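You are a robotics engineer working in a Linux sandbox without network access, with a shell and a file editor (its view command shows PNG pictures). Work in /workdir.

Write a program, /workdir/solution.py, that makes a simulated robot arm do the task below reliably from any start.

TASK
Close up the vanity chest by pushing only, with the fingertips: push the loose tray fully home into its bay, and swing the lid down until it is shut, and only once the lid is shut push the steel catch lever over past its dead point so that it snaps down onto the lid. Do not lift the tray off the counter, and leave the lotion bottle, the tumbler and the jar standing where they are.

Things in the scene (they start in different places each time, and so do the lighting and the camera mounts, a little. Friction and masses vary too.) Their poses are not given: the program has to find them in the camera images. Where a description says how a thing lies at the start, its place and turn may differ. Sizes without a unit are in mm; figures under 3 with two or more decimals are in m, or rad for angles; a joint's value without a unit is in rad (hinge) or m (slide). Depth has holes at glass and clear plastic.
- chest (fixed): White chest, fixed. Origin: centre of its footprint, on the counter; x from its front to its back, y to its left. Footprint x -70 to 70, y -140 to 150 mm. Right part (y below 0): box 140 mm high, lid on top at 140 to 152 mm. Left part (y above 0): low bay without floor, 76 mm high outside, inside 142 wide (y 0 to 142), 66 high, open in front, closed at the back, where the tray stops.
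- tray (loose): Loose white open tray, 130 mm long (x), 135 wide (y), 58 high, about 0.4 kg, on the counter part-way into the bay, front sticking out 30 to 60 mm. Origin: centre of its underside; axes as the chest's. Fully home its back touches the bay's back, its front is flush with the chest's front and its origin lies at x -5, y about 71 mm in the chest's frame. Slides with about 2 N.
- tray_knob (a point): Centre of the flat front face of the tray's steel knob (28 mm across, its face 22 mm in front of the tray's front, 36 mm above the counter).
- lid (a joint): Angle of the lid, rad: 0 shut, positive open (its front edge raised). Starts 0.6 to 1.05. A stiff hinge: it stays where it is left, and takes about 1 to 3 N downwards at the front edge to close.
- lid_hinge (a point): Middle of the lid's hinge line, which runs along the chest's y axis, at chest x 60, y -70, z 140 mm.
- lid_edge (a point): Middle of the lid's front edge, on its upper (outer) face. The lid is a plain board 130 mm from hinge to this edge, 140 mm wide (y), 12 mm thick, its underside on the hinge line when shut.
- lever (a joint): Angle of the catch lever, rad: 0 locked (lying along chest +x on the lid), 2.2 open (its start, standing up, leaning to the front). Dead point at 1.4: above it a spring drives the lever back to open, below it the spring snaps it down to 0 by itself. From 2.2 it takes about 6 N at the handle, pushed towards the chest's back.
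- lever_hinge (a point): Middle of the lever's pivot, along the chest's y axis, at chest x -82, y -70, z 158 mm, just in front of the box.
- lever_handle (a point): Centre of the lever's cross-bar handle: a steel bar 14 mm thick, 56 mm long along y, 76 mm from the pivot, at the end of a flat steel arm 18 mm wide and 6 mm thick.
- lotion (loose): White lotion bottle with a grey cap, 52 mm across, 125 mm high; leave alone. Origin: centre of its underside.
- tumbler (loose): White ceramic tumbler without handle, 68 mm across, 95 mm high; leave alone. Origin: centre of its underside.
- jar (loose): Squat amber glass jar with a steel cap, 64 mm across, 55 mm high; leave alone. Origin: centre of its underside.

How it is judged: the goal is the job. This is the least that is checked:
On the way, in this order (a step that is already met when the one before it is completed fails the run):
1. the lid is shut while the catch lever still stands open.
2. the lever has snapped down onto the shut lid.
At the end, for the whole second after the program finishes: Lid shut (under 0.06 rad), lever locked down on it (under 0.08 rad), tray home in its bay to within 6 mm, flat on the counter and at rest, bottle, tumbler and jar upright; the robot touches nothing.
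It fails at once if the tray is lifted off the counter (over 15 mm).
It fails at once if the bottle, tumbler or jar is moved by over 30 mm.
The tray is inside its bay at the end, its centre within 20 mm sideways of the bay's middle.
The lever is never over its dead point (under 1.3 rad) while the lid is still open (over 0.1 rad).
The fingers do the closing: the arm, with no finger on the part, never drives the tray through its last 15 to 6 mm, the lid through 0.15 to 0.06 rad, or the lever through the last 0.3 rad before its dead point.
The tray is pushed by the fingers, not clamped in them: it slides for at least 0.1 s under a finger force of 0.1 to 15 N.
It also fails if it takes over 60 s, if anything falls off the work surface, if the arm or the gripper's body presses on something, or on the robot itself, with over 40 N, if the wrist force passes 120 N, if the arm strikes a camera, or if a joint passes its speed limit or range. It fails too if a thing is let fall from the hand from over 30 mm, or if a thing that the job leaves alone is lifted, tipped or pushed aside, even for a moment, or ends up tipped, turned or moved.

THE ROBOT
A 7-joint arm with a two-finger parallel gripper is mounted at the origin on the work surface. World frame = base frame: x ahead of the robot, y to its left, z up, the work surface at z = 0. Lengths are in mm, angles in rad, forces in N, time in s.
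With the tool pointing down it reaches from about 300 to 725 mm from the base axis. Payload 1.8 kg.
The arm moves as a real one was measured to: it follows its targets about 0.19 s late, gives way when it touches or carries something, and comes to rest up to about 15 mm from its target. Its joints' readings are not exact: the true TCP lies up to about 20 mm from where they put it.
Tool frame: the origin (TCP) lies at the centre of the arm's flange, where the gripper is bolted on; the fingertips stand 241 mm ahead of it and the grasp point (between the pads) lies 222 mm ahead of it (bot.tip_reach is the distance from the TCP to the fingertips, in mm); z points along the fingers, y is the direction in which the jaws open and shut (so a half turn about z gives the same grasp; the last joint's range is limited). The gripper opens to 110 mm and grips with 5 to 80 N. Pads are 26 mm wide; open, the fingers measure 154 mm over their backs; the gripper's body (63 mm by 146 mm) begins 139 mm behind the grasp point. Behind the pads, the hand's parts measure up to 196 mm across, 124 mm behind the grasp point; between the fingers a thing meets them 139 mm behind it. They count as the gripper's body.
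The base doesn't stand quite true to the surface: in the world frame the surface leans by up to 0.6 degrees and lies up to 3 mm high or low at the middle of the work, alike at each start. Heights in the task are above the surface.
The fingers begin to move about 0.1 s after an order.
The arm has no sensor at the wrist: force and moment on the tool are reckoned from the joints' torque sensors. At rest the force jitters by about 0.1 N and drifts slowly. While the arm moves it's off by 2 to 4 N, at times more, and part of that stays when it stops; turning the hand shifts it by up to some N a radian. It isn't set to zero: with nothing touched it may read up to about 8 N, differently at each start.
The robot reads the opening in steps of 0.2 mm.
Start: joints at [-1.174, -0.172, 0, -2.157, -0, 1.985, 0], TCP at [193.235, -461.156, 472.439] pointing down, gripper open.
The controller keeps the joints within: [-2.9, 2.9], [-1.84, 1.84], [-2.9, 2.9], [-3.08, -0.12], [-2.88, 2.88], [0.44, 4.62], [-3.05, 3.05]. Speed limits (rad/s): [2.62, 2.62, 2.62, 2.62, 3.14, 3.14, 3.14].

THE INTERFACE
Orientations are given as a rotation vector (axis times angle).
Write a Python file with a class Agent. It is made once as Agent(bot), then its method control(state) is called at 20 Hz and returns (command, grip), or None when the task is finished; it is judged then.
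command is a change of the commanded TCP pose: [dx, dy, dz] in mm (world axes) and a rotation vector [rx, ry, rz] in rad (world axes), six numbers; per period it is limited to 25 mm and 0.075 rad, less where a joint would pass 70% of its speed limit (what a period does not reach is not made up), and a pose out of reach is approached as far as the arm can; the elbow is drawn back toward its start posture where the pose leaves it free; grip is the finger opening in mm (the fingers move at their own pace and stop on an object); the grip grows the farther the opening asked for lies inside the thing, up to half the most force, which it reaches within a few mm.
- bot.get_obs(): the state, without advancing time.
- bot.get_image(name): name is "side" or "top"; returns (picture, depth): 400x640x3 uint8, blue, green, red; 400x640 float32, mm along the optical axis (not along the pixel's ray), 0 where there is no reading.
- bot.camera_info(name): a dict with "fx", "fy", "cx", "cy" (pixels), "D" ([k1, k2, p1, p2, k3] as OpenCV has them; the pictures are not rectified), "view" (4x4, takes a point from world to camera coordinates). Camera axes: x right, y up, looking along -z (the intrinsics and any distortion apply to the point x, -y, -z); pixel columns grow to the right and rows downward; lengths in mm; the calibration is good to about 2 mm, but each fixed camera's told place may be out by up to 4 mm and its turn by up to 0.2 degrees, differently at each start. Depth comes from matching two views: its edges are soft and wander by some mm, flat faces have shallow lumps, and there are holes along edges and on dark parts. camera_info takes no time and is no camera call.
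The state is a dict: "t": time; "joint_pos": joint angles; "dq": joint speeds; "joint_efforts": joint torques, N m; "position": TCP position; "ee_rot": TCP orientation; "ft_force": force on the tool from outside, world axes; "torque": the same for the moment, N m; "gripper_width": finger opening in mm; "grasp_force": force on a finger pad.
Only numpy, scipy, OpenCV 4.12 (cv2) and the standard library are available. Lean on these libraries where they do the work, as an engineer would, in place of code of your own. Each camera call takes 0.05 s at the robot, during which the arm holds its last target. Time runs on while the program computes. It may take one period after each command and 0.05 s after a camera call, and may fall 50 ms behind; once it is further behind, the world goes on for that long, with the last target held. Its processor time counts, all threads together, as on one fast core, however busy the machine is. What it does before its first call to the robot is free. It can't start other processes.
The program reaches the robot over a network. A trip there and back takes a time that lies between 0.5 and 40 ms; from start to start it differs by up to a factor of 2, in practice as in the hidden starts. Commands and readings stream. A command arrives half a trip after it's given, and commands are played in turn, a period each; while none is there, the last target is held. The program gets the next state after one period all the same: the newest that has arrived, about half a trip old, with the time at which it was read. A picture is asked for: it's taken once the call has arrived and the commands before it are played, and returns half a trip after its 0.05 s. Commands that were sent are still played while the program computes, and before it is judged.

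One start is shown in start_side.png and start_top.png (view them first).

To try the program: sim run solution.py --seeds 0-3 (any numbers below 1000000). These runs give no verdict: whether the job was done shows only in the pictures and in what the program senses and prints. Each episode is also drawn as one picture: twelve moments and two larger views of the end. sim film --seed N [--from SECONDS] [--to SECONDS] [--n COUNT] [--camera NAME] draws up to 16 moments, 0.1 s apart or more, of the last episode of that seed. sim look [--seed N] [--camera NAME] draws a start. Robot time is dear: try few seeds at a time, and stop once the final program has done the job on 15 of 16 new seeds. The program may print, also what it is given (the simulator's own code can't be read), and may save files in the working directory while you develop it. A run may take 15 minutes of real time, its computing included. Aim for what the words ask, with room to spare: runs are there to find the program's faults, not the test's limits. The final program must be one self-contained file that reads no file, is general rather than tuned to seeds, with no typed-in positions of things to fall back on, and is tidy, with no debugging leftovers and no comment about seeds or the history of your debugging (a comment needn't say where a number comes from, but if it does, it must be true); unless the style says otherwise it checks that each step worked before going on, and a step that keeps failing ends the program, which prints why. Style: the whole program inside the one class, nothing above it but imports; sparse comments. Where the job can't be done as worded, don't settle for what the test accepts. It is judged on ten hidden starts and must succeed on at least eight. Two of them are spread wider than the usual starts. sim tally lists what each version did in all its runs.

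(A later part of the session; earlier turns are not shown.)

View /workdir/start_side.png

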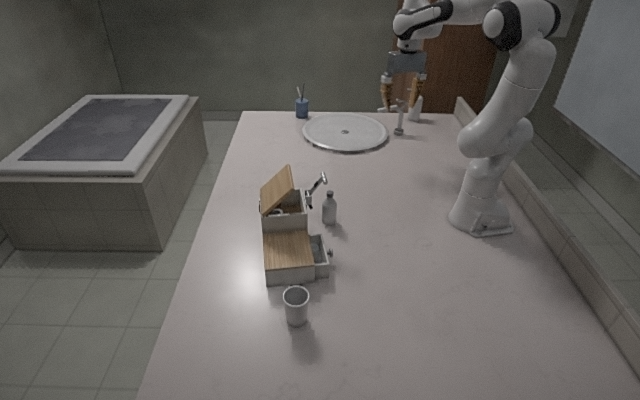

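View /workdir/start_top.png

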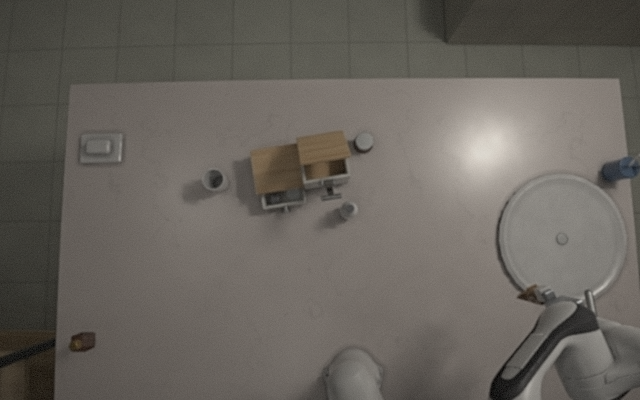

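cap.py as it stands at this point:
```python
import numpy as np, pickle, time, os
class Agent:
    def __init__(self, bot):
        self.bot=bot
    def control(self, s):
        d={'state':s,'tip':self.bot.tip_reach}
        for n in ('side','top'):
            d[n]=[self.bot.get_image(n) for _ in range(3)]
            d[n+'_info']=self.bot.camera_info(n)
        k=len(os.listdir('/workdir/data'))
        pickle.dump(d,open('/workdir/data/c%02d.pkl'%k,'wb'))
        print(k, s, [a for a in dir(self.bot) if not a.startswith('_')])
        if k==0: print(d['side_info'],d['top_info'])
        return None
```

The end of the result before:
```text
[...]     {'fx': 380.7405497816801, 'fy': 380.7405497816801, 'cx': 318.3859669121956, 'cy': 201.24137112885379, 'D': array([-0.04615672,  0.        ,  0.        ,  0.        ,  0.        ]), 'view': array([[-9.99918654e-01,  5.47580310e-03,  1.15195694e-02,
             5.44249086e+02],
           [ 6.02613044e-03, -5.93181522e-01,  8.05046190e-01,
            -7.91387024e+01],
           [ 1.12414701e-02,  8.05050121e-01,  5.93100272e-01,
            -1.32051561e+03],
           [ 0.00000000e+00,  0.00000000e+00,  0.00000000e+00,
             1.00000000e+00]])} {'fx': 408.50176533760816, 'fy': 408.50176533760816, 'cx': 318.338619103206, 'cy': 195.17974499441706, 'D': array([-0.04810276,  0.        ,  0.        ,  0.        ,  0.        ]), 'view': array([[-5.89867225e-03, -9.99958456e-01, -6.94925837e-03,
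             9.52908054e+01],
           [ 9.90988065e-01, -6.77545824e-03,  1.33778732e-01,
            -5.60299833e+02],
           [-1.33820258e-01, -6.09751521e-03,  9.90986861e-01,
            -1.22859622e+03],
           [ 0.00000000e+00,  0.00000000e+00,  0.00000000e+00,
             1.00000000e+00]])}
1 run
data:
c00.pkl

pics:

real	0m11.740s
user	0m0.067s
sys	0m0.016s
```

```bash
cd /workdir; time sim run cap.py --seeds 1-11 | grep -c ran; ls data pics
cat > v.py <<'E'
import pickle,numpy as np,cv2,glob
T=[];S=[]
for f in sorted(glob.glob('data/c*.pkl')):
    d=pickle.load(open(f,'rb'))
    T.append(cv2.resize(d['top'][0][0][70:290,160:450],None,fx=1.6,fy=1.6,interpolation=cv2.INTER_CUBIC))
    S.append(cv2.resize(d['side'][0][0][130:350,170:460],None,fx=1.6,fy=1.6,interpolation=cv2.INTER_CUBIC))
g=lambda L:np.vstack([np.hstack(L[i:i+4]) for i in range(0,12,4)])
cv2.imwrite('t.png',g(T));cv2.imwrite('s.png',g(S))
E
python3 v.py
```

View /workdir/t.png

View /workdir/s.png

```text
11
data:
c00.pkl
c01.pkl
c02.pkl
c03.pkl
c04.pkl
c05.pkl
c06.pkl
c07.pkl
c08.pkl
c09.pkl
c10.pkl
c11.pkl

pics:

real	0m37.506s
user	0m0.063s
sys	0m0.021s
```

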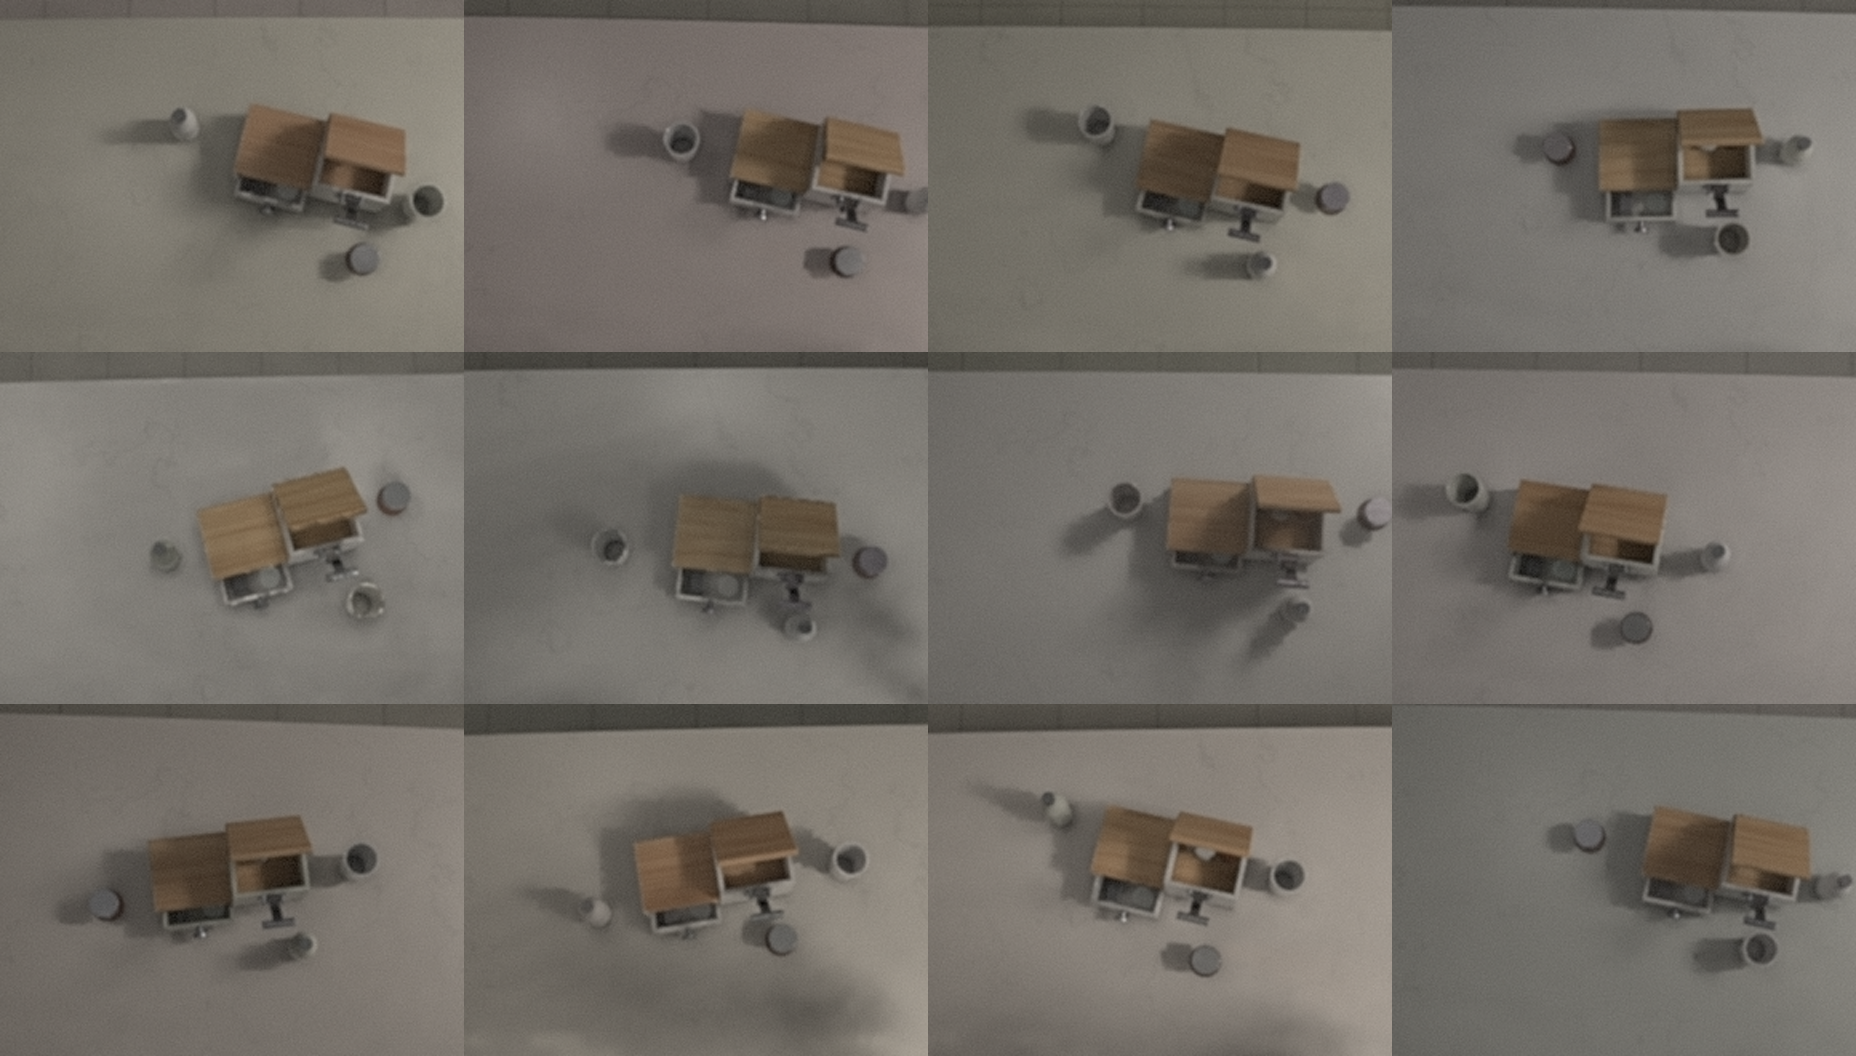

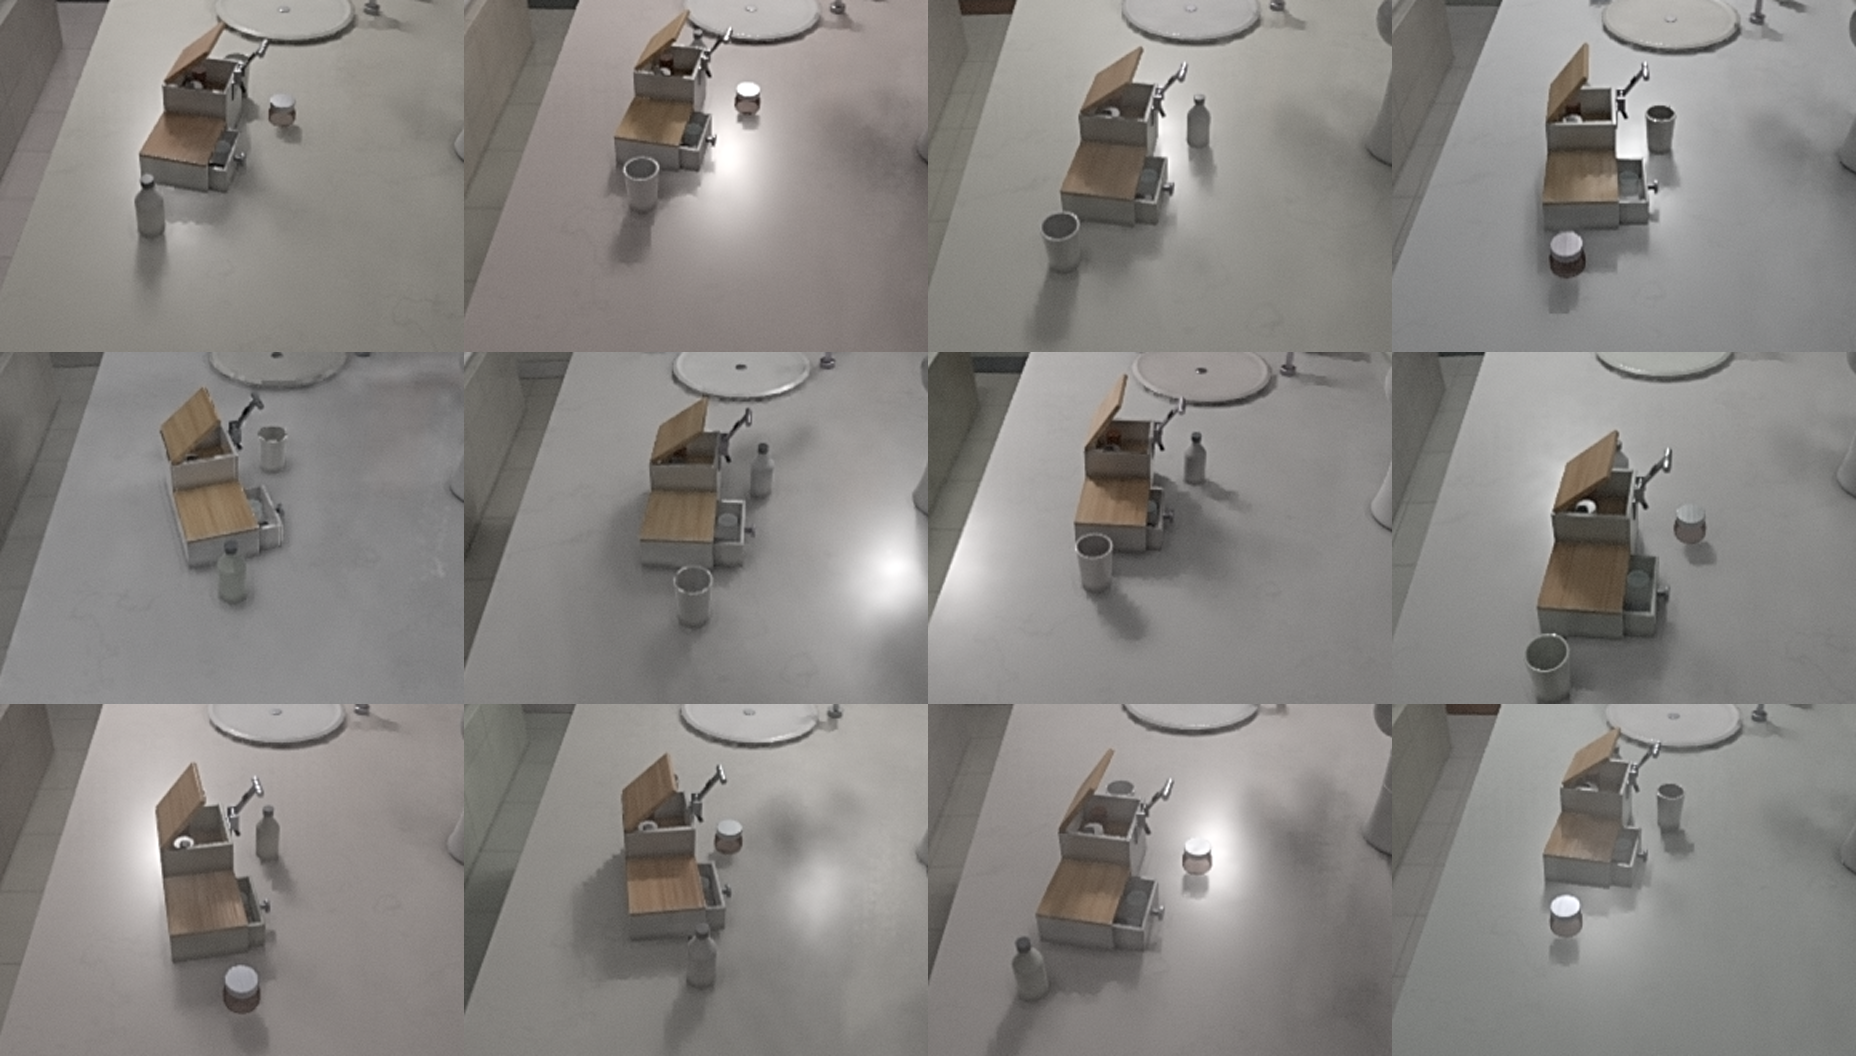

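```bash
cd /workdir; cat > u.py <<'E'
import pickle,numpy as np,cv2,glob
def cloud(depth,info):
    K=np.array([[info['fx'],0,info['cx']],[0,info['fy'],info['cy']],[0,0,1]])
    v,u=np.mgrid[:400,:640]
    r=cv2.undistortPoints(np.stack([u,v],-1).reshape(-1,1,2).astype(np.float32),K,np.array(info['D'])).reshape(400,640,2)
    p=np.stack([r[...,0]*depth,-r[...,1]*depth,-depth],-1)
    M=np.linalg.inv(info['view'])
    return p@M[:3,:3].T+M[:3,3]
E
cat > v2.py <<'E'
from u import *
rows=[]
for k in (0,3,4):
    d=pickle.load(open('data/c%02d.pkl'%k,'rb'))
    r=[]
    for n,sl in (('top',np.s_[110:260,240:450]),('side',np.s_[130:280,220:430])):
        im,dep=d[n][0]
        P=cloud(dep,d[n+'_info'])
        h=cv2.applyColorMap(np.clip((P[...,2]+20)/280*255,0,255).astype(np.uint8),cv2.COLORMAP_TURBO);h[dep==0]=0
        r+=[im[sl],h[sl]]
        a=np.stack([x[1] for x in d[n]]);ok=(a>0).all(0)
        print(n,np.median(a.std(0,ddof=1)[sl][ok[sl]]),np.linalg.inv(d[n+'_info']['view'])[:3,3])
        m=(abs(P[...,2])<15)&(P[...,0]>250)&(P[...,0]<750)&(abs(P[...,1])<350)&(dep>0)
        A=np.c_[P[m][:,:2]-[550,0],np.ones(m.sum())];c=np.linalg.lstsq(A,P[m][:,2],rcond=None)[0];print(c,(A@c-P[m][:,2]).std())
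    rows.append(np.hstack(r))
cv2.imwrite('t.png',cv2.resize(np.vstack(rows),None,fx=2.3,fy=2.3,interpolation=cv2.INTER_NEAREST))
E
python3 v2.py
```

View /workdir/t.png

```text
top 2.651856 [ 391.40147237   83.99917432 1293.14111606]
[0.00720759 0.01011902 1.14660336] 3.757972347744391
side 3.562175 [ 559.52625028 1013.15743223  840.63896081]
[ 0.0064084   0.0068906  -5.50602413] 3.9076039706012358
top 2.7302313 [ 399.19776733   94.56189963 1320.32352304]
[ 0.00599329  0.00654171 -4.37950731] 4.364741429828937
side 3.7440019 [ 539.11811386 1035.096254    840.50579499]
[0.0050928  0.00702272 3.39494056] 3.3555965658501687
top 2.742724 [ 376.27726566   93.61298025 1315.81482957]
[ 7.27946778e-03  6.89916926e-03 -9.18672780e+00] 4.689741324727096
side 3.5079591 [ 558.97949426 1027.56616936  854.94500587]
[ 0.00301271  0.00886042 -2.70529504] 3.9182898480761854
```

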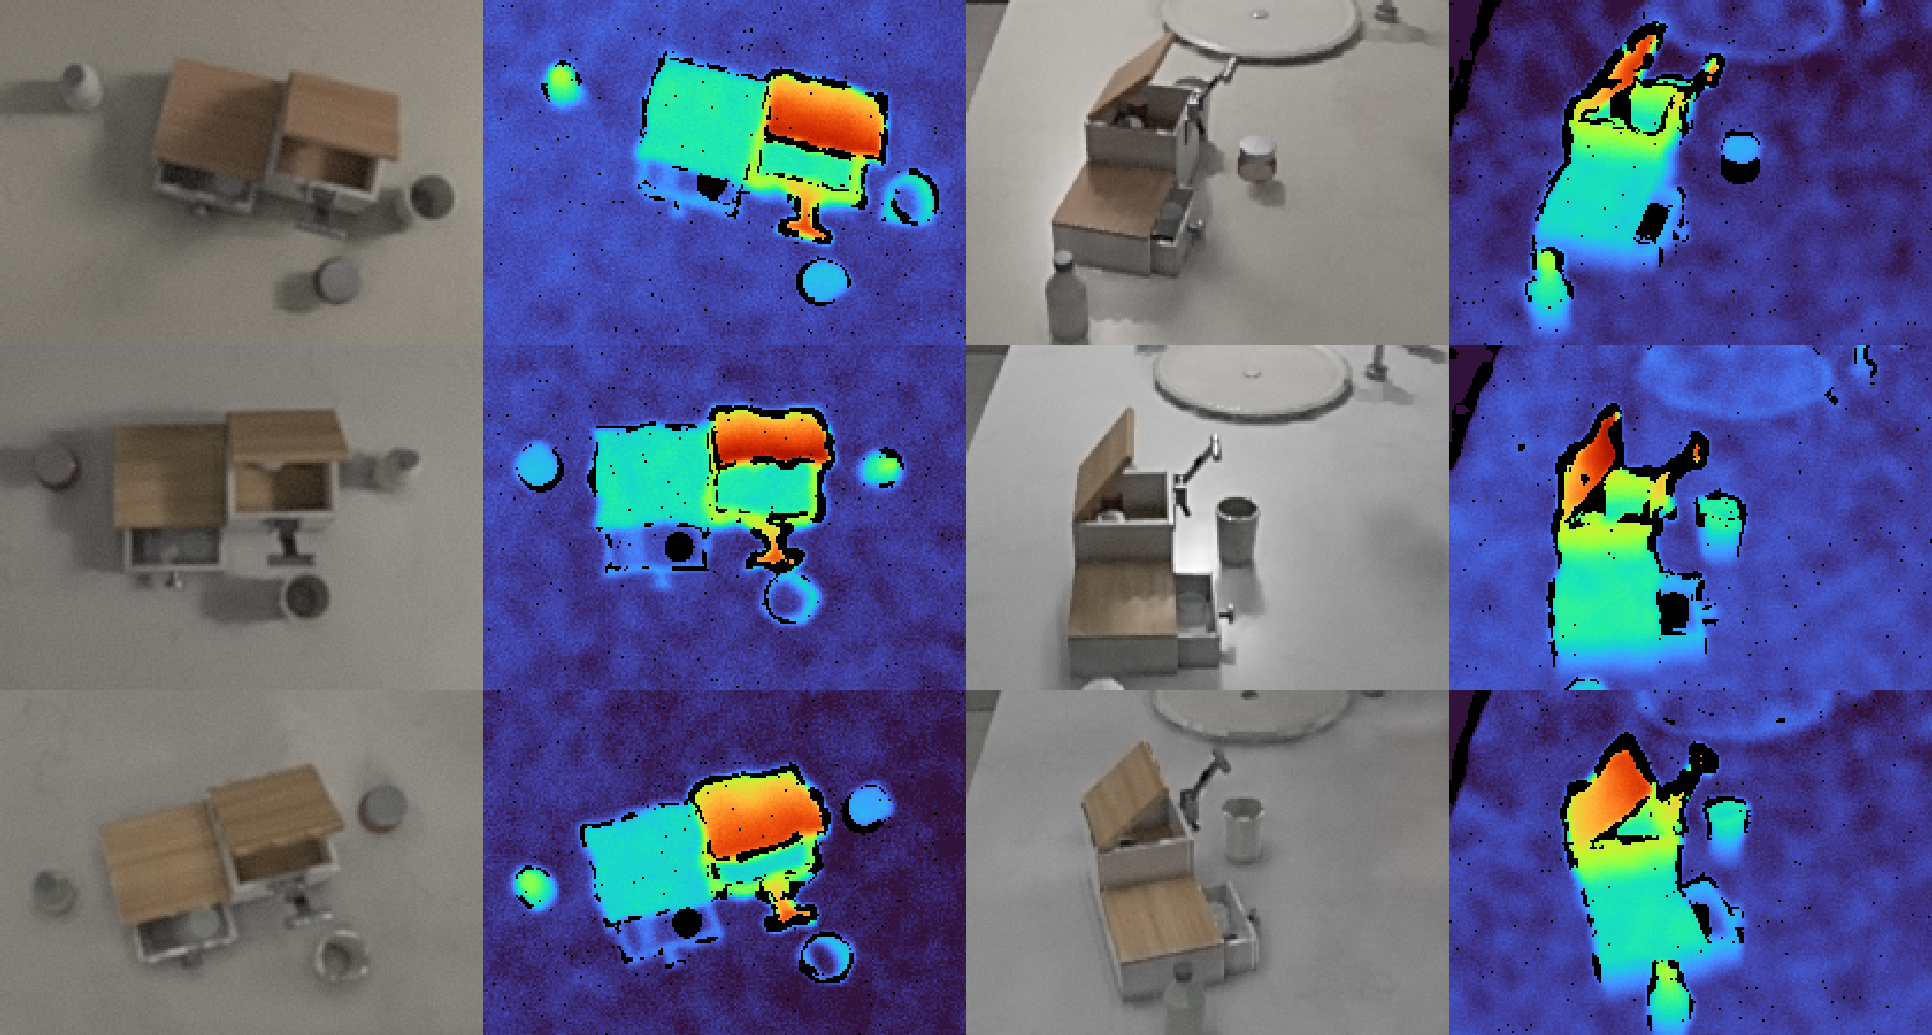

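```bash
cd /workdir; cat > p1.py <<'E'
from u import *
import time,sys
from scipy.optimize import least_squares
def level(P,ok,eye):
    m=ok&(abs(P[...,2])<25)&(P[...,0]>200)&(P[...,0]<780)&(abs(P[...,1])<380)
    q=P[m][::5];A=np.c_[q[:,:2]-[550,0],np.ones(len(q))];keep=np.ones(len(q),bool)
    for _ in range(4):
        c=np.linalg.lstsq(A[keep],q[keep,2],rcond=None)[0];r=A@c-q[:,2];keep=abs(r)<2.5*r[keep].std()
    return c
def get(d):
    out={}
    for n in ('top','side'):
        a=np.stack([x[1] for x in d[n]]);ok=(a>0).all(0);dep=a.mean(0)*ok
        P=cloud(dep,d[n+'_info']);eye=np.linalg.inv(d[n+'_info']['view'])[:3,3]
        c=level(P,ok,eye)
        P=eye+(P-eye)*eye[2]/(eye[2]-c[2])
        P[...,2]-=(P[...,0]-550)*c[0]+P[...,1]*c[1]
        out[n]=(P,ok,c,eye)
    return out
def coarse(P,ok):
    cell=5;q=P[ok];ij=((q[:,:2]-[200,-500])/cell).astype(int);m=(ij>=0).all(1)&(ij<[140,200]).all(1)
    H=np.zeros((140,200),np.float32);np.maximum.at(H,tuple(ij[m].T),q[m,2].astype(np.float32))
    H=np.clip(H,0,140)
    g=np.stack(np.mgrid[-34:35,-34:35],-1)*cell;best=[]
    for yaw in np.arange(-1.2,1.21,.05):
        c,s=np.cos(yaw),np.sin(yaw);x=g[...,0]*c+g[...,1]*s;y=-g[...,0]*s+g[...,1]*c
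        T=np.where((abs(x)<70)&(y>0)&(y<150),76,0)+np.where((abs(x)<70)&(y<=0)&(y>-140),130,0)
        r=cv2.matchTemplate(H,T.astype(np.float32),cv2.TM_CCOEFF_NORMED);_,v,_,l=cv2.minMaxLoc(r)
        best.append((v,200+(l[1]+34.5)*cell,-500+(l[0]+34.5)*cell,yaw))
    return max(best)
def loc(q,p):
    c,s=np.cos(p[2]),np.sin(p[2]);x=q[:,0]-p[0];y=q[:,1]-p[1]
    return np.c_[x*c+y*s,-x*s+y*c,q[:,2]]
if __name__=='__main__':
  ims=[]
  for f in sorted(glob.glob('data/c*.pkl')):
    d=pickle.load(open(f,'rb'));o=get(d);t=time.time();b=coarse(*o['top'][:2]);print(np.round(b,2),o['top'][2].round(4),o['side'][2].round(4),time.time()-t)
    im=np.zeros((600,460,3),np.uint8)
    for n,col in (('top',(0,255,0)),('side',(0,128,255))):
        q=loc(o[n][0][o[n][1]],b[1:]);q=q[(abs(q[:,0]+50)<180)&(abs(q[:,1])<225)&(q[:,2]>14)&(q[:,2]<290)]
        im[(130-q[:,0]).astype(int).clip(0,599),(230-q[:,1]).astype(int)]=col
        w=q[abs(q[:,1]+70)<50]; im[(599-w[:,2]).astype(int),(230+w[:,0]).astype(int).clip(0,459)]=col
    ims.append(im)
  cv2.imwrite('t.png',np.vstack([np.hstack(ims[i:i+4]) for i in (0,4)]))
E
python3 p1.py
```

View /workdir/t.png

```text
[ 8.700e-01  6.375e+02 -2.750e+01 -3.000e-01] [0.0039 0.01   0.8421] [ 3.2000e-03  1.1200e-02 -6.9926e+00] 0.09969043731689453
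[ 8.500e-01  6.425e+02 -9.250e+01 -2.500e-01] [ 0.0082  0.0088 -1.6989] [ 0.0082  0.0139 -1.9619] 0.10472798347473145
[ 8.500e-01  6.175e+02  4.750e+01 -2.500e-01] [ 3.6000e-03  8.2000e-03 -9.3992e+00] [ 3.5000e-03  1.1700e-02 -5.3228e+00] 0.1039268970489502
[  0.83 622.5   67.5    0.  ] [ 4.7000e-03  6.8000e-03 -5.0248e+00] [0.006  0.0071 3.1832] 0.10265922546386719
[8.700e-01 6.025e+02 5.250e+01 2.000e-01] [ 3.30000e-03  1.26000e-02 -1.26869e+01] [ 7.0000e-04  1.0100e-02 -3.4404e+00] 0.09396553039550781
[ 8.600e-01  5.725e+02  2.750e+01 -1.500e-01] [ 4.600e-03  9.100e-03 -6.167e+00] [ 5.3000e-03  1.4500e-02 -7.6667e+00] 0.07422280311584473
[ 8.300e-01  6.225e+02 -3.250e+01 -5.000e-02] [ 0.0057  0.0057 -1.1615] [ 0.0058  0.0116 -3.6091] 0.07761430740356445
[ 8.600e-01  5.975e+02  2.275e+02 -1.500e-01] [ 5.5000e-03  8.3000e-03 -9.9024e+00] [ 0.0025  0.0127 -0.1718] 0.07548904418945312
[8.000e-01 6.225e+02 1.325e+02 1.000e-01] [ 1.4000e-03  9.9000e-03 -3.3915e+00] [ 1.6000e-03  8.3000e-03 -3.9865e+00] 0.0755312442779541
[8.500e-01 6.375e+02 9.750e+01 1.000e-01] [0.005  0.0102 0.614 ] [ 3.40000e-03  1.44000e-02 -1.06836e+01] 0.07233524322509766
[ 8.000e-01  6.475e+02  1.375e+02 -2.500e-01] [ 2.70000e-03  8.20000e-03 -1.08398e+01] [ 2.6000e-03  1.3800e-02 -3.8159e+00] 0.07348179817199707
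[ 8.600e-01  6.275e+02 -5.750e+01 -2.000e-01] [ 0.0042  0.0101 -0.7937] [ 2.0000e-03  1.3300e-02 -2.5473e+00] 0.07418417930603027
```

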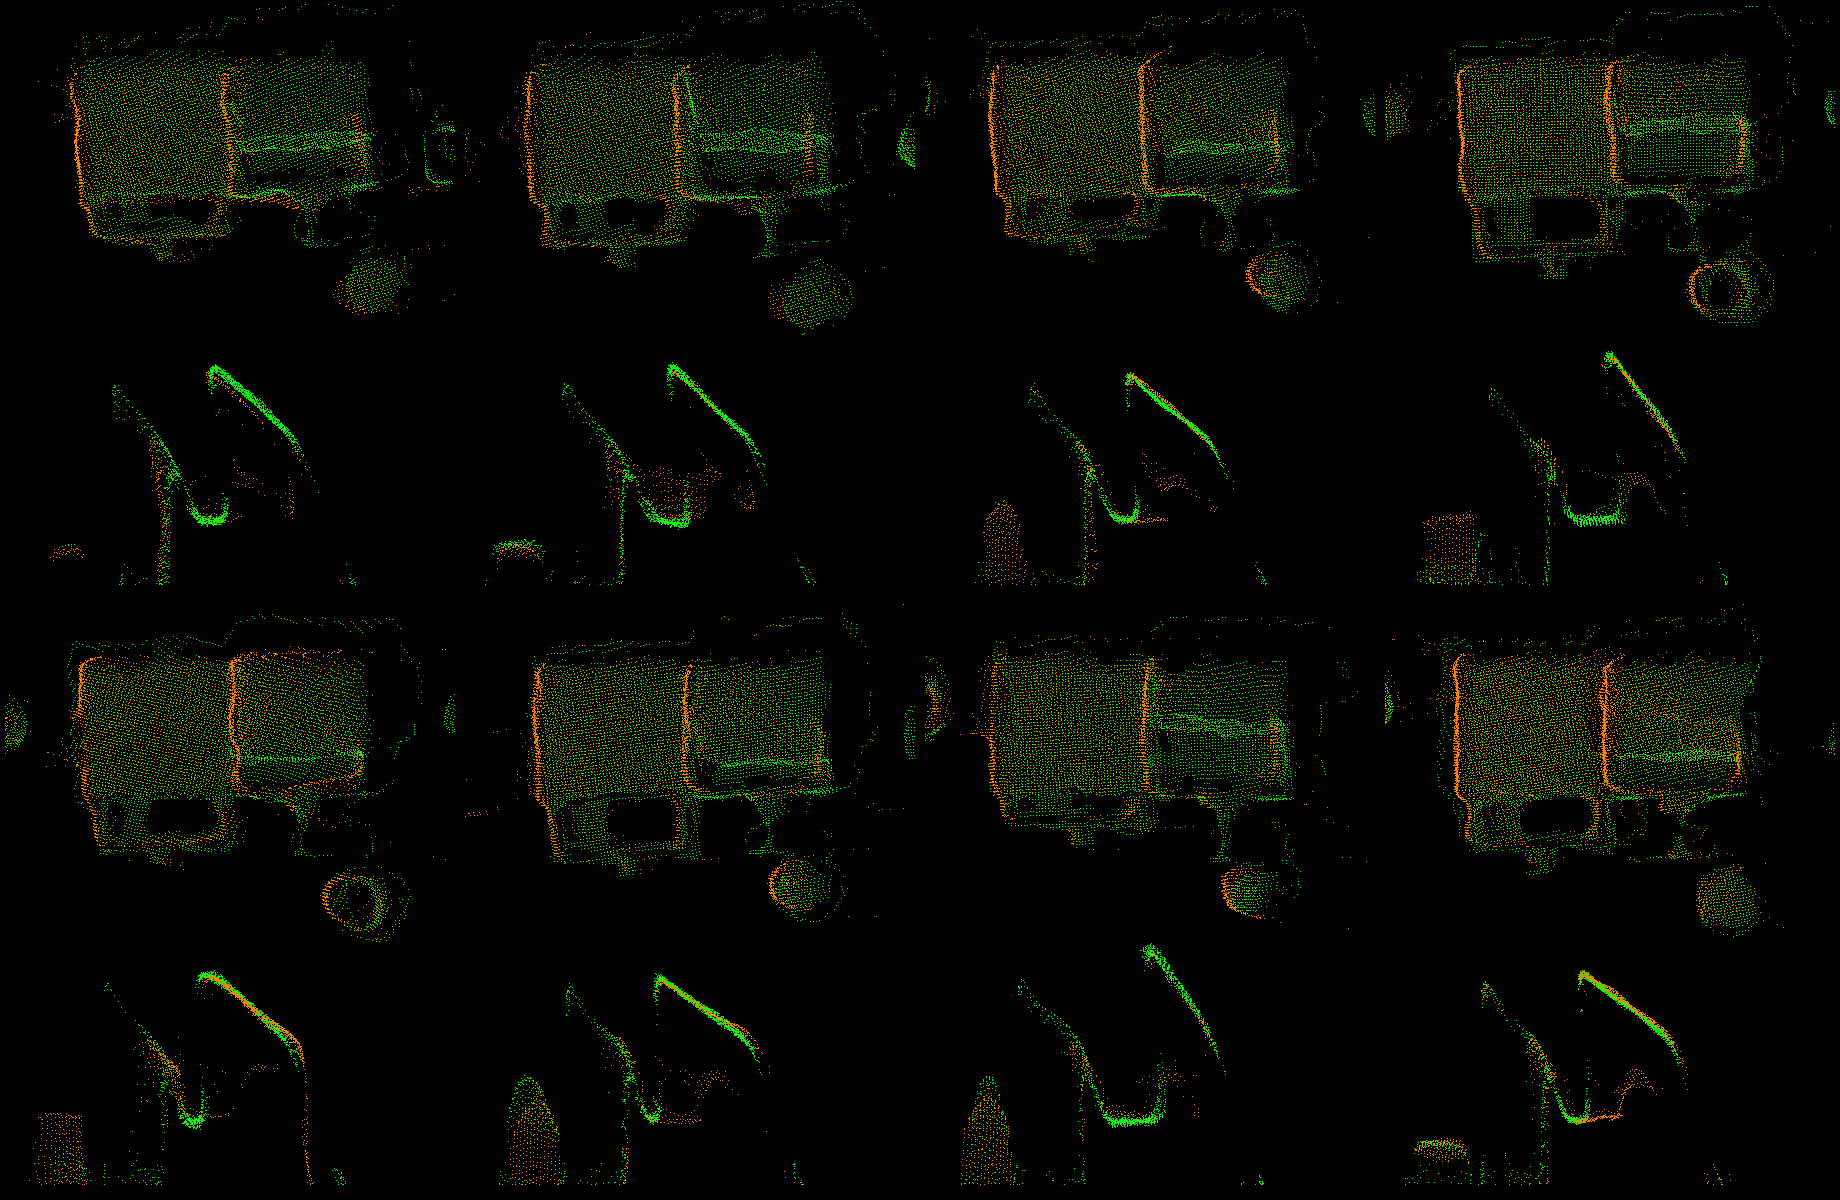

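```bash
cd /workdir; cat > p2.py <<'E'
from p1 import *
def box(q,lo,hi):
    lo,hi=np.array(lo,float),np.array(hi,float)
    d=abs(q-(lo+hi)/2)-(hi-lo)/2
    return np.linalg.norm(np.maximum(d,0),axis=1)+np.minimum(d.max(1),0)
def lidf(q,a):
    x=60-q[:,0];z=q[:,2]-140
    return np.c_[x*np.cos(a)+z*np.sin(a),q[:,1],-x*np.sin(a)+z*np.cos(a)]
def res(p,q):
    l=loc(q,p)
    return np.minimum.reduce([box(l,(-70,-10,-50),(70,150,76)),box(l,(-70,-140,-50),(70,0,140)),box(lidf(l,p[3]),(0,-140,0),(130,0,12))])
def fine(o,b,cams=('top','side')):
    q=np.vstack([o[n][0][o[n][1]] for n in cams]);p=np.r_[b[1:],0.8]
    for it,mg in enumerate((18,10)):
        l=loc(q,p)
        m=(abs(l[:,0])<70+mg)&(l[:,1]>-140-mg)&(l[:,1]<150+mg)&(l[:,2]>15)&(l[:,2]<290)
        m&=~((l[:,0]<-55)&(l[:,1]>-5)&(l[:,2]<68))
        m&=~((abs(l[:,0])<55)&(l[:,1]<-12)&(l[:,1]>-150)&(l[:,2]<150))
        m&=~((l[:,0]<-55)&(abs(l[:,1]+70)<30))
        w=q[m]
        if it==0:
            k=l[m&(l[:,2]>170)&(l[:,0]>-55)];p[3]=np.median(np.arctan2(k[:,2]-140,60-k[:,0]))-.14
        r=least_squares(res,p,args=(w,),loss='cauchy',f_scale=3,x_scale=[1,1,.01,.01]);p=r.x
    return p,np.mean(abs(r.fun)<5),len(w)
def proj(W,info):
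    c=W@info['view'][:3,:3].T+info['view'][:3,3];c=c*[1,-1,-1]
    K=np.array([[info['fx'],0,info['cx']],[0,info['fy'],info['cy']],[0,0,1]])
    return cv2.projectPoints(c,np.zeros(3),np.zeros(3),K,np.array(info['D']))[0][:,0]
def world(l,p):
    l=np.array(l,float);c,s=np.cos(p[2]),np.sin(p[2]);W=np.c_[p[0]+l[:,0]*c-l[:,1]*s,p[1]+l[:,0]*s+l[:,1]*c,l[:,2]]
    W[:,2]+=(W[:,0]-550)*.004+W[:,1]*.009-2;return W
if __name__=='__main__':
  ims=[]
  for f in sorted(glob.glob('data/c*.pkl')):
    d=pickle.load(open(f,'rb'));o=get(d);b=coarse(*o['top'][:2]);t=time.time();p,fr,n=fine(o,b);t=time.time()-t
    print(p.round(3),round(fr,2),n,round(t,2),(fine(o,b,('top',))[0]-p).round(3),(fine(o,b,('side',))[0]-p).round(3))
    a=p[3];e=lambda r,y:[60-r*np.cos(a)+12*np.sin(a),y,140+r*np.sin(a)+12*np.cos(a)]
    hx,hz=-82+76*np.cos(2.2),158+76*np.sin(2.2)
    polys=[[[-70,0,76],[70,0,76],[70,150,76],[-70,150,76]],[e(0,0),e(130,0),e(130,-140),e(0,-140)],[[hx,-98,hz],[hx,-42,hz]],[[-70,0,140],[-70,-140,140]],[[-70,150,0],[70,150,0]]]
    for n in ('top','side'):
        c=proj(world([[-30,0,100]],p),d[n+'_info'])[0].astype(int);x0,y0=c[0]-60,c[1]-50
        im=np.mean([x[0] for x in d[n]],0)[y0:y0+100,x0:x0+120];im=cv2.resize(np.clip(im*1.4,0,255).astype(np.uint8),None,fx=4,fy=4,interpolation=cv2.INTER_CUBIC)
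        for pl in polys: cv2.polylines(im,[((proj(world(pl,p),d[n+'_info'])-[x0,y0]+.5)*4-.5).round().astype(np.int32)],True,(0,255,0),1)
        ims.append(im)
  cv2.imwrite('t.png',np.vstack([np.hstack(ims[i:i+4]) for i in (0,4,8)]))
E
python3 p2.py
```

View /workdir/t.png

```text
[ 6.4143e+02 -2.5976e+01 -2.3200e-01  7.4300e-01] 0.88 6062 0.53 [-3.500e-01 -6.656e+00 -4.000e-03 -9.000e-03] [-3.822e+00  1.052e+00  3.000e-03 -5.600e-02]
[ 6.45371e+02 -8.15450e+01 -2.15000e-01  7.51000e-01] 0.88 5525 0.28 [-2.8220e+00 -1.1742e+01  1.5000e-02 -5.0000e-03] [-0.436  0.995 -0.008 -0.005]
[ 6.21564e+02  5.34000e+01 -2.10000e-01  6.65000e-01] 0.92 6328 0.42 [-1.226 -2.784  0.004 -0.003] [ 4.04  -0.546  0.009 -0.   ]
[6.25331e+02 6.63140e+01 5.10000e-02 9.07000e-01] 0.91 6010 0.29 [ 1.955 -0.996 -0.012 -0.005] [-2.739e+00 -7.000e-02 -1.000e-03  1.400e-02]
[6.0799e+02 5.0664e+01 2.2900e-01 6.7600e-01] 0.91 6752 0.39 [-1.711  5.58  -0.071  0.063] [ 0.133 -0.316  0.004 -0.002]
[ 5.74338e+02  3.05690e+01 -1.12000e-01  6.14000e-01] 0.9 6559 0.46 [-2.592 -7.196  0.024  0.   ] [ 9.203 -1.151 -0.042 -0.041]
[ 6.2512e+02 -2.7380e+01 -5.2000e-02  9.7500e-01] 0.88 5433 0.3 [-1.921 -7.784  0.018  0.009] [ 3.248  0.454 -0.016 -0.062]
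[ 6.04372e+02  2.30544e+02 -1.48000e-01  6.53000e-01] 0.92 7591 0.42 [-3.6820e+00 -1.0678e+01  3.0000e-03  8.0000e-03] [ 3.8   -0.542  0.006 -0.016]
[6.25294e+02 1.33532e+02 1.74000e-01 8.48000e-01] 0.91 6910 0.45 [-1.543  5.149 -0.009  0.017] [ 0.942  0.151  0.004 -0.017]
[6.37490e+02 1.13604e+02 1.56000e-01 7.07000e-01] 0.91 6723 0.5 [ 2.9420e+00 -1.7181e+01 -7.0000e-03  2.0000e-03] [-5.514 -0.168 -0.019  0.036]
[ 6.53784e+02  1.35444e+02 -2.37000e-01  9.61000e-01] 0.89 5788 0.32 [-3.160e-01  5.845e+00  1.300e-02  4.000e-03] [ 9.987e+00 -2.471e+00  5.000e-03 -3.700e-02]
[ 6.32621e+02 -5.02120e+01 -1.62000e-01  6.44000e-01] 0.89 6107 0.42 [-1.2690e+00 -1.2101e+01  3.0000e-03 -6.0000e-03] [-1.994  0.882 -0.011  0.02 ]
```

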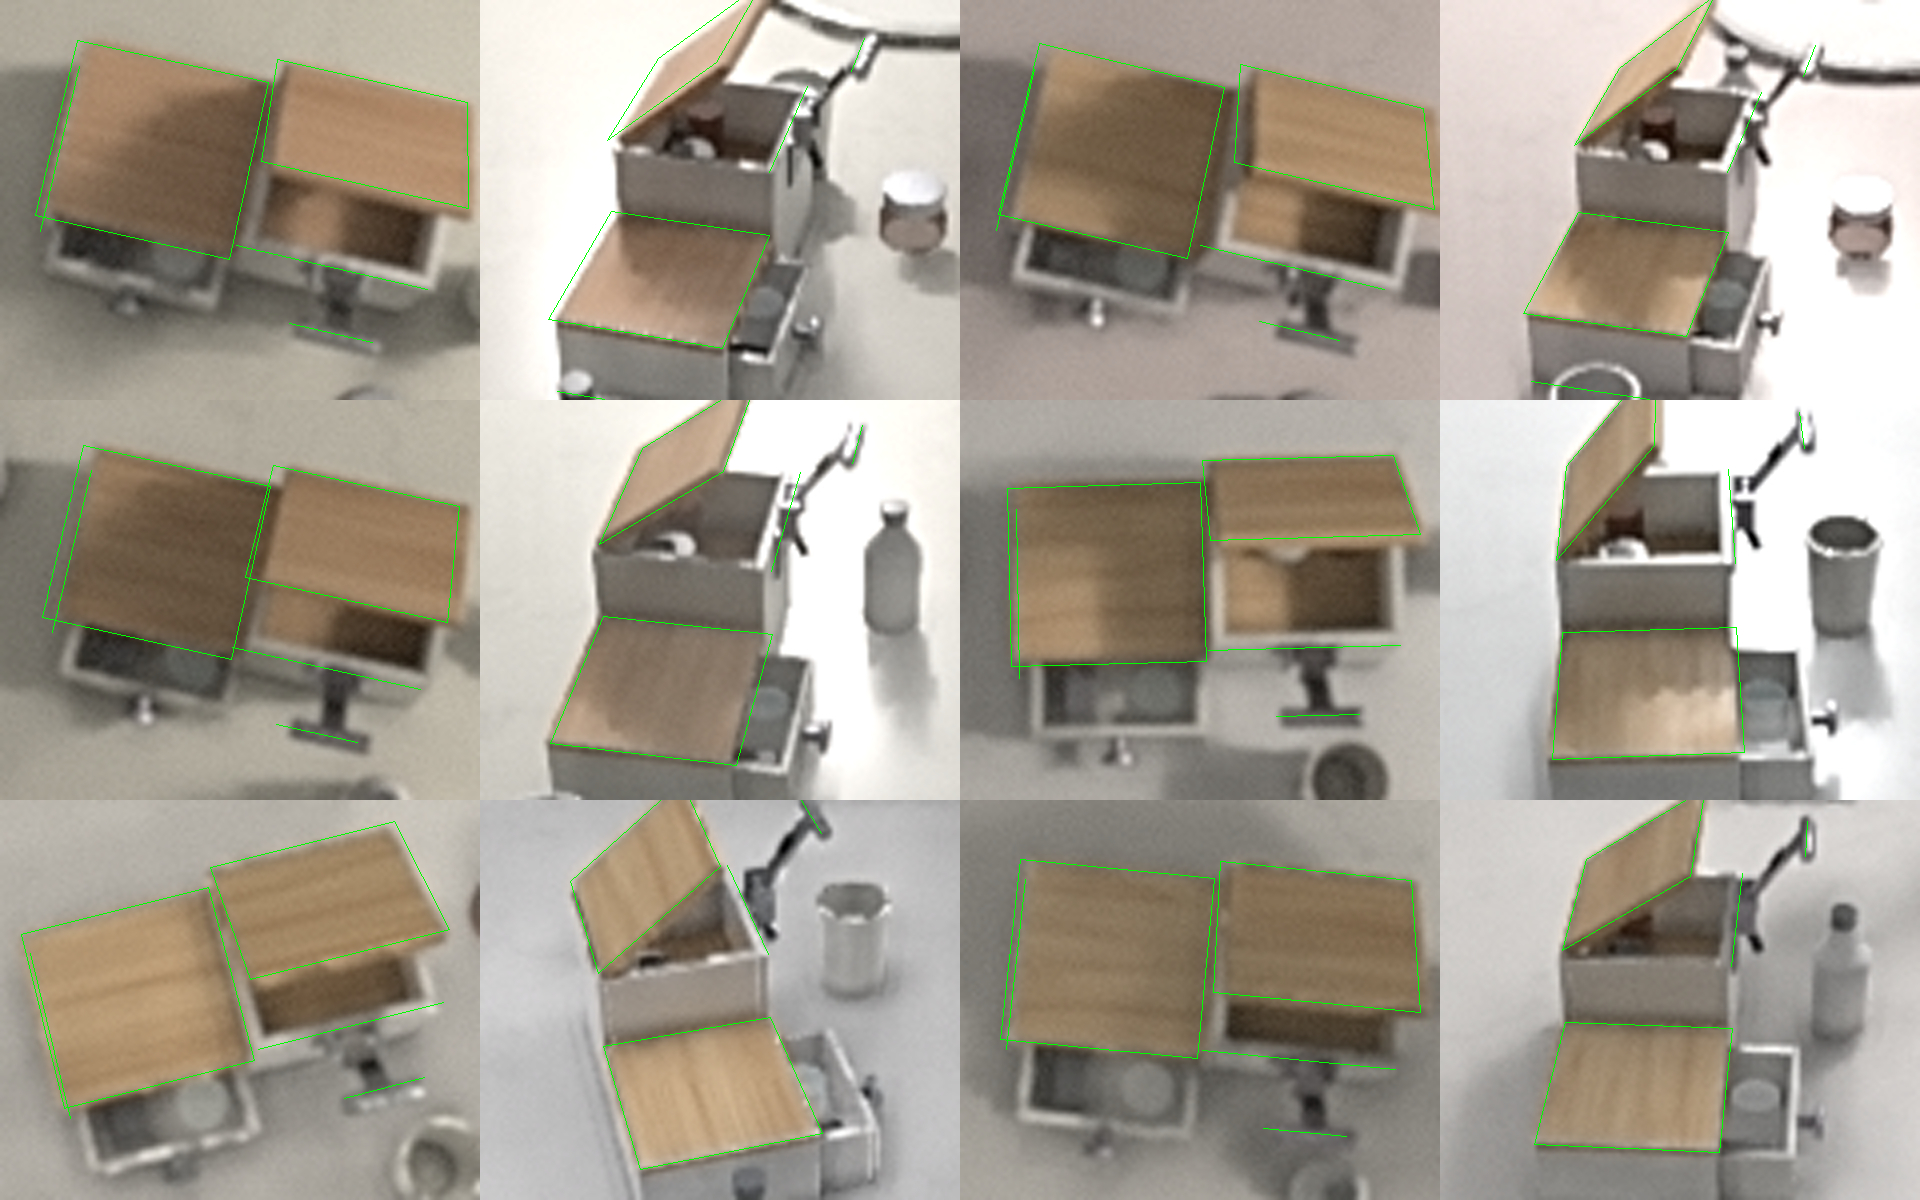

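```bash
cd /workdir; mkdir -p d2; cat > ex1.py <<'E'
import numpy as np, pickle, os
from scipy.spatial.transform import Rotation as R
class Agent:
    def __init__(self, bot):
        self.bot=bot; self.g=None; self.log=[]; self.shots=[]
    def control(self, s):
        self.s=s
        if self.g is None:
            self.p=s['position'].copy(); self.r=R.from_rotvec(s['ee_rot']); self.g=self.run()
        self.log.append((s,self.p.copy(),self.r.as_rotvec()))
        return next(self.g,None)
    def step(self,p,r):
        c=np.r_[p-self.p,(r*self.r.inv()).as_rotvec()]; self.p,self.r=p,r
        return c,self.grip
    def move(self,tip,r,T):
        t0=self.p+self.r.apply([0,0,241]);r0=self.r;w=(r*r0.inv()).as_rotvec();n=int(T*20)
        for i in range(1,n+1):
            u=(1-np.cos(np.pi*i/n))/2;ri=R.from_rotvec(w*u)*r0
            yield self.step(t0+(np.array(tip)-t0)*u-ri.apply([0,0,241]),ri)
        for i in range(20): yield self.step(self.p,self.r)
    def shot(self):
        d={'state':self.s}
        for n in ('side','top'):
            d[n]=[self.bot.get_image(n) for _ in range(2)]; d[n+'_info']=self.bot.camera_info(n)
        self.shots.append(d)
        s=self.s;rr=R.from_rotvec(s['ee_rot'])
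        print(round(s['t'],2),(s['position']-self.p).round(1),(rr*self.r.inv()).as_rotvec().round(3),(s['position']+rr.apply([0,0,241])-self.p-self.r.apply([0,0,241])).round(1),s['ft_force'].round(1),s['joint_pos'].round(2),s['gripper_width'])
    def run(self):
        self.grip=0
        o=lambda tilt,sp=0:R.from_euler('y',-tilt)*R.from_euler('z',sp)*R.from_euler('x',np.pi)
        yield from self.move([400,-200,320],o(0),2); self.shot()
        yield from self.move([450,150,300],o(.35),2); self.shot()
        yield from self.move([440,150,100],o(.35),1.5); self.shot()
        yield from self.move([440,150,100],o(.35,1.57),2); self.shot()
        yield from self.move([450,150,320],o(0),2); self.shot()
        yield from self.move([650,0,320],o(0),1.5); self.shot()
        pickle.dump((self.log,self.shots),open('/workdir/d2/e%d.pkl'%len(os.listdir('/workdir/d2')),'wb'))
E
sim run ex1.py --seeds 3; ls pics
cat > v3.py <<'E'
from p2 import *
from scipy.spatial.transform import Rotation as R
log,shots=pickle.load(open('d2/e0.pkl','rb'))
rows={'side':[],'top':[]}
for d in shots:
    s=d['state'];r=R.from_rotvec(s['ee_rot']);tip=s['position']+r.apply([0,0,241])
    for n in rows:
        uv=proj(np.array([tip,tip-r.apply([0,0,70])]),d[n+'_info']);x0,y0=np.maximum(uv[1].astype(int)-[32,50],0)
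        im=np.mean([x[0] for x in d[n]],0)[y0:y0+100,x0:x0+64];im=cv2.resize(np.clip(im*1.3,0,255).astype(np.uint8),None,fx=5,fy=5,interpolation=cv2.INTER_CUBIC)
        for a in uv: cv2.circle(im,tuple(((a-[x0,y0]+.5)*5).astype(int)),3,(0,255,0),-1)
        rows[n].append(im)
cv2.imwrite('t.png',np.vstack([np.hstack(v) for v in rows.values()]))
E
python3 v3.py
```

View /workdir/t.png

```text
seed 3: ran (20.5 s)
  peaks (forces smoothed over 0.04 s; joint_speed as a share of its limit): {'wrist_N': 1.1, 'joint_speed': 0.34}
  printed:
    2.98 [-0.2  1.5 -1.7] [-0.013 -0.017 -0.009] [ 3.8 -1.7 -1.7] [-0.  -1.3 -0.4] [-0.64 -0.37  0.15 -2.13  0.05  1.78 -0.5 ] 0.4800000000000001
    6.35 [ 0.9 -0.4  4.2] [0.    0.013 0.007] [-2.1  0.3  3.1] [1.6 1.2 0.1] [-0.02 -0.64  0.35 -2.47  0.14  2.18  0.23] 0.4800000000000001
    9.22 [ 2.2 -1.3  1.6] [-0.006  0.012  0.003] [-0.5 -2.4  0.7] [-1.   1.5 -0.2] [ 0.09 -0.35  0.31 -2.82 -0.09  2.8   0.47] 0.4800000000000001
    12.58 [-0.7 -0.1  1.1] [ 0.008 -0.005 -0.015] [0.4 0.5 1.5] [-0.4 -1.2 -1.8] [ 0.38 -0.34 -0.03 -2.82 -0.39  2.8  -0.86] 0.4800000000000001
    15.95 [-0.1 -2.1 -2. ] [-0.011 -0.025  0.013] [ 5.9 -4.7 -1.9] [ 2.  -0.3  1.2] [ 0.23 -0.28  0.08 -2.05  0.    1.79  0.29] 0.4800000000000001
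    18.82 [-1.2  1.1 -1. ] [-0.017 -0.019 -0.009] [ 3.3 -2.9 -1. ] [ 2.1 -1.3 -0.5] [ 0.07  0.29 -0.08 -1.36  0.01  1.67  0.  ] 0.4800000000000001
seed 3 drawn, picture: /workdir/pics/film_13_3.png
1 run
film_13_3.png
```

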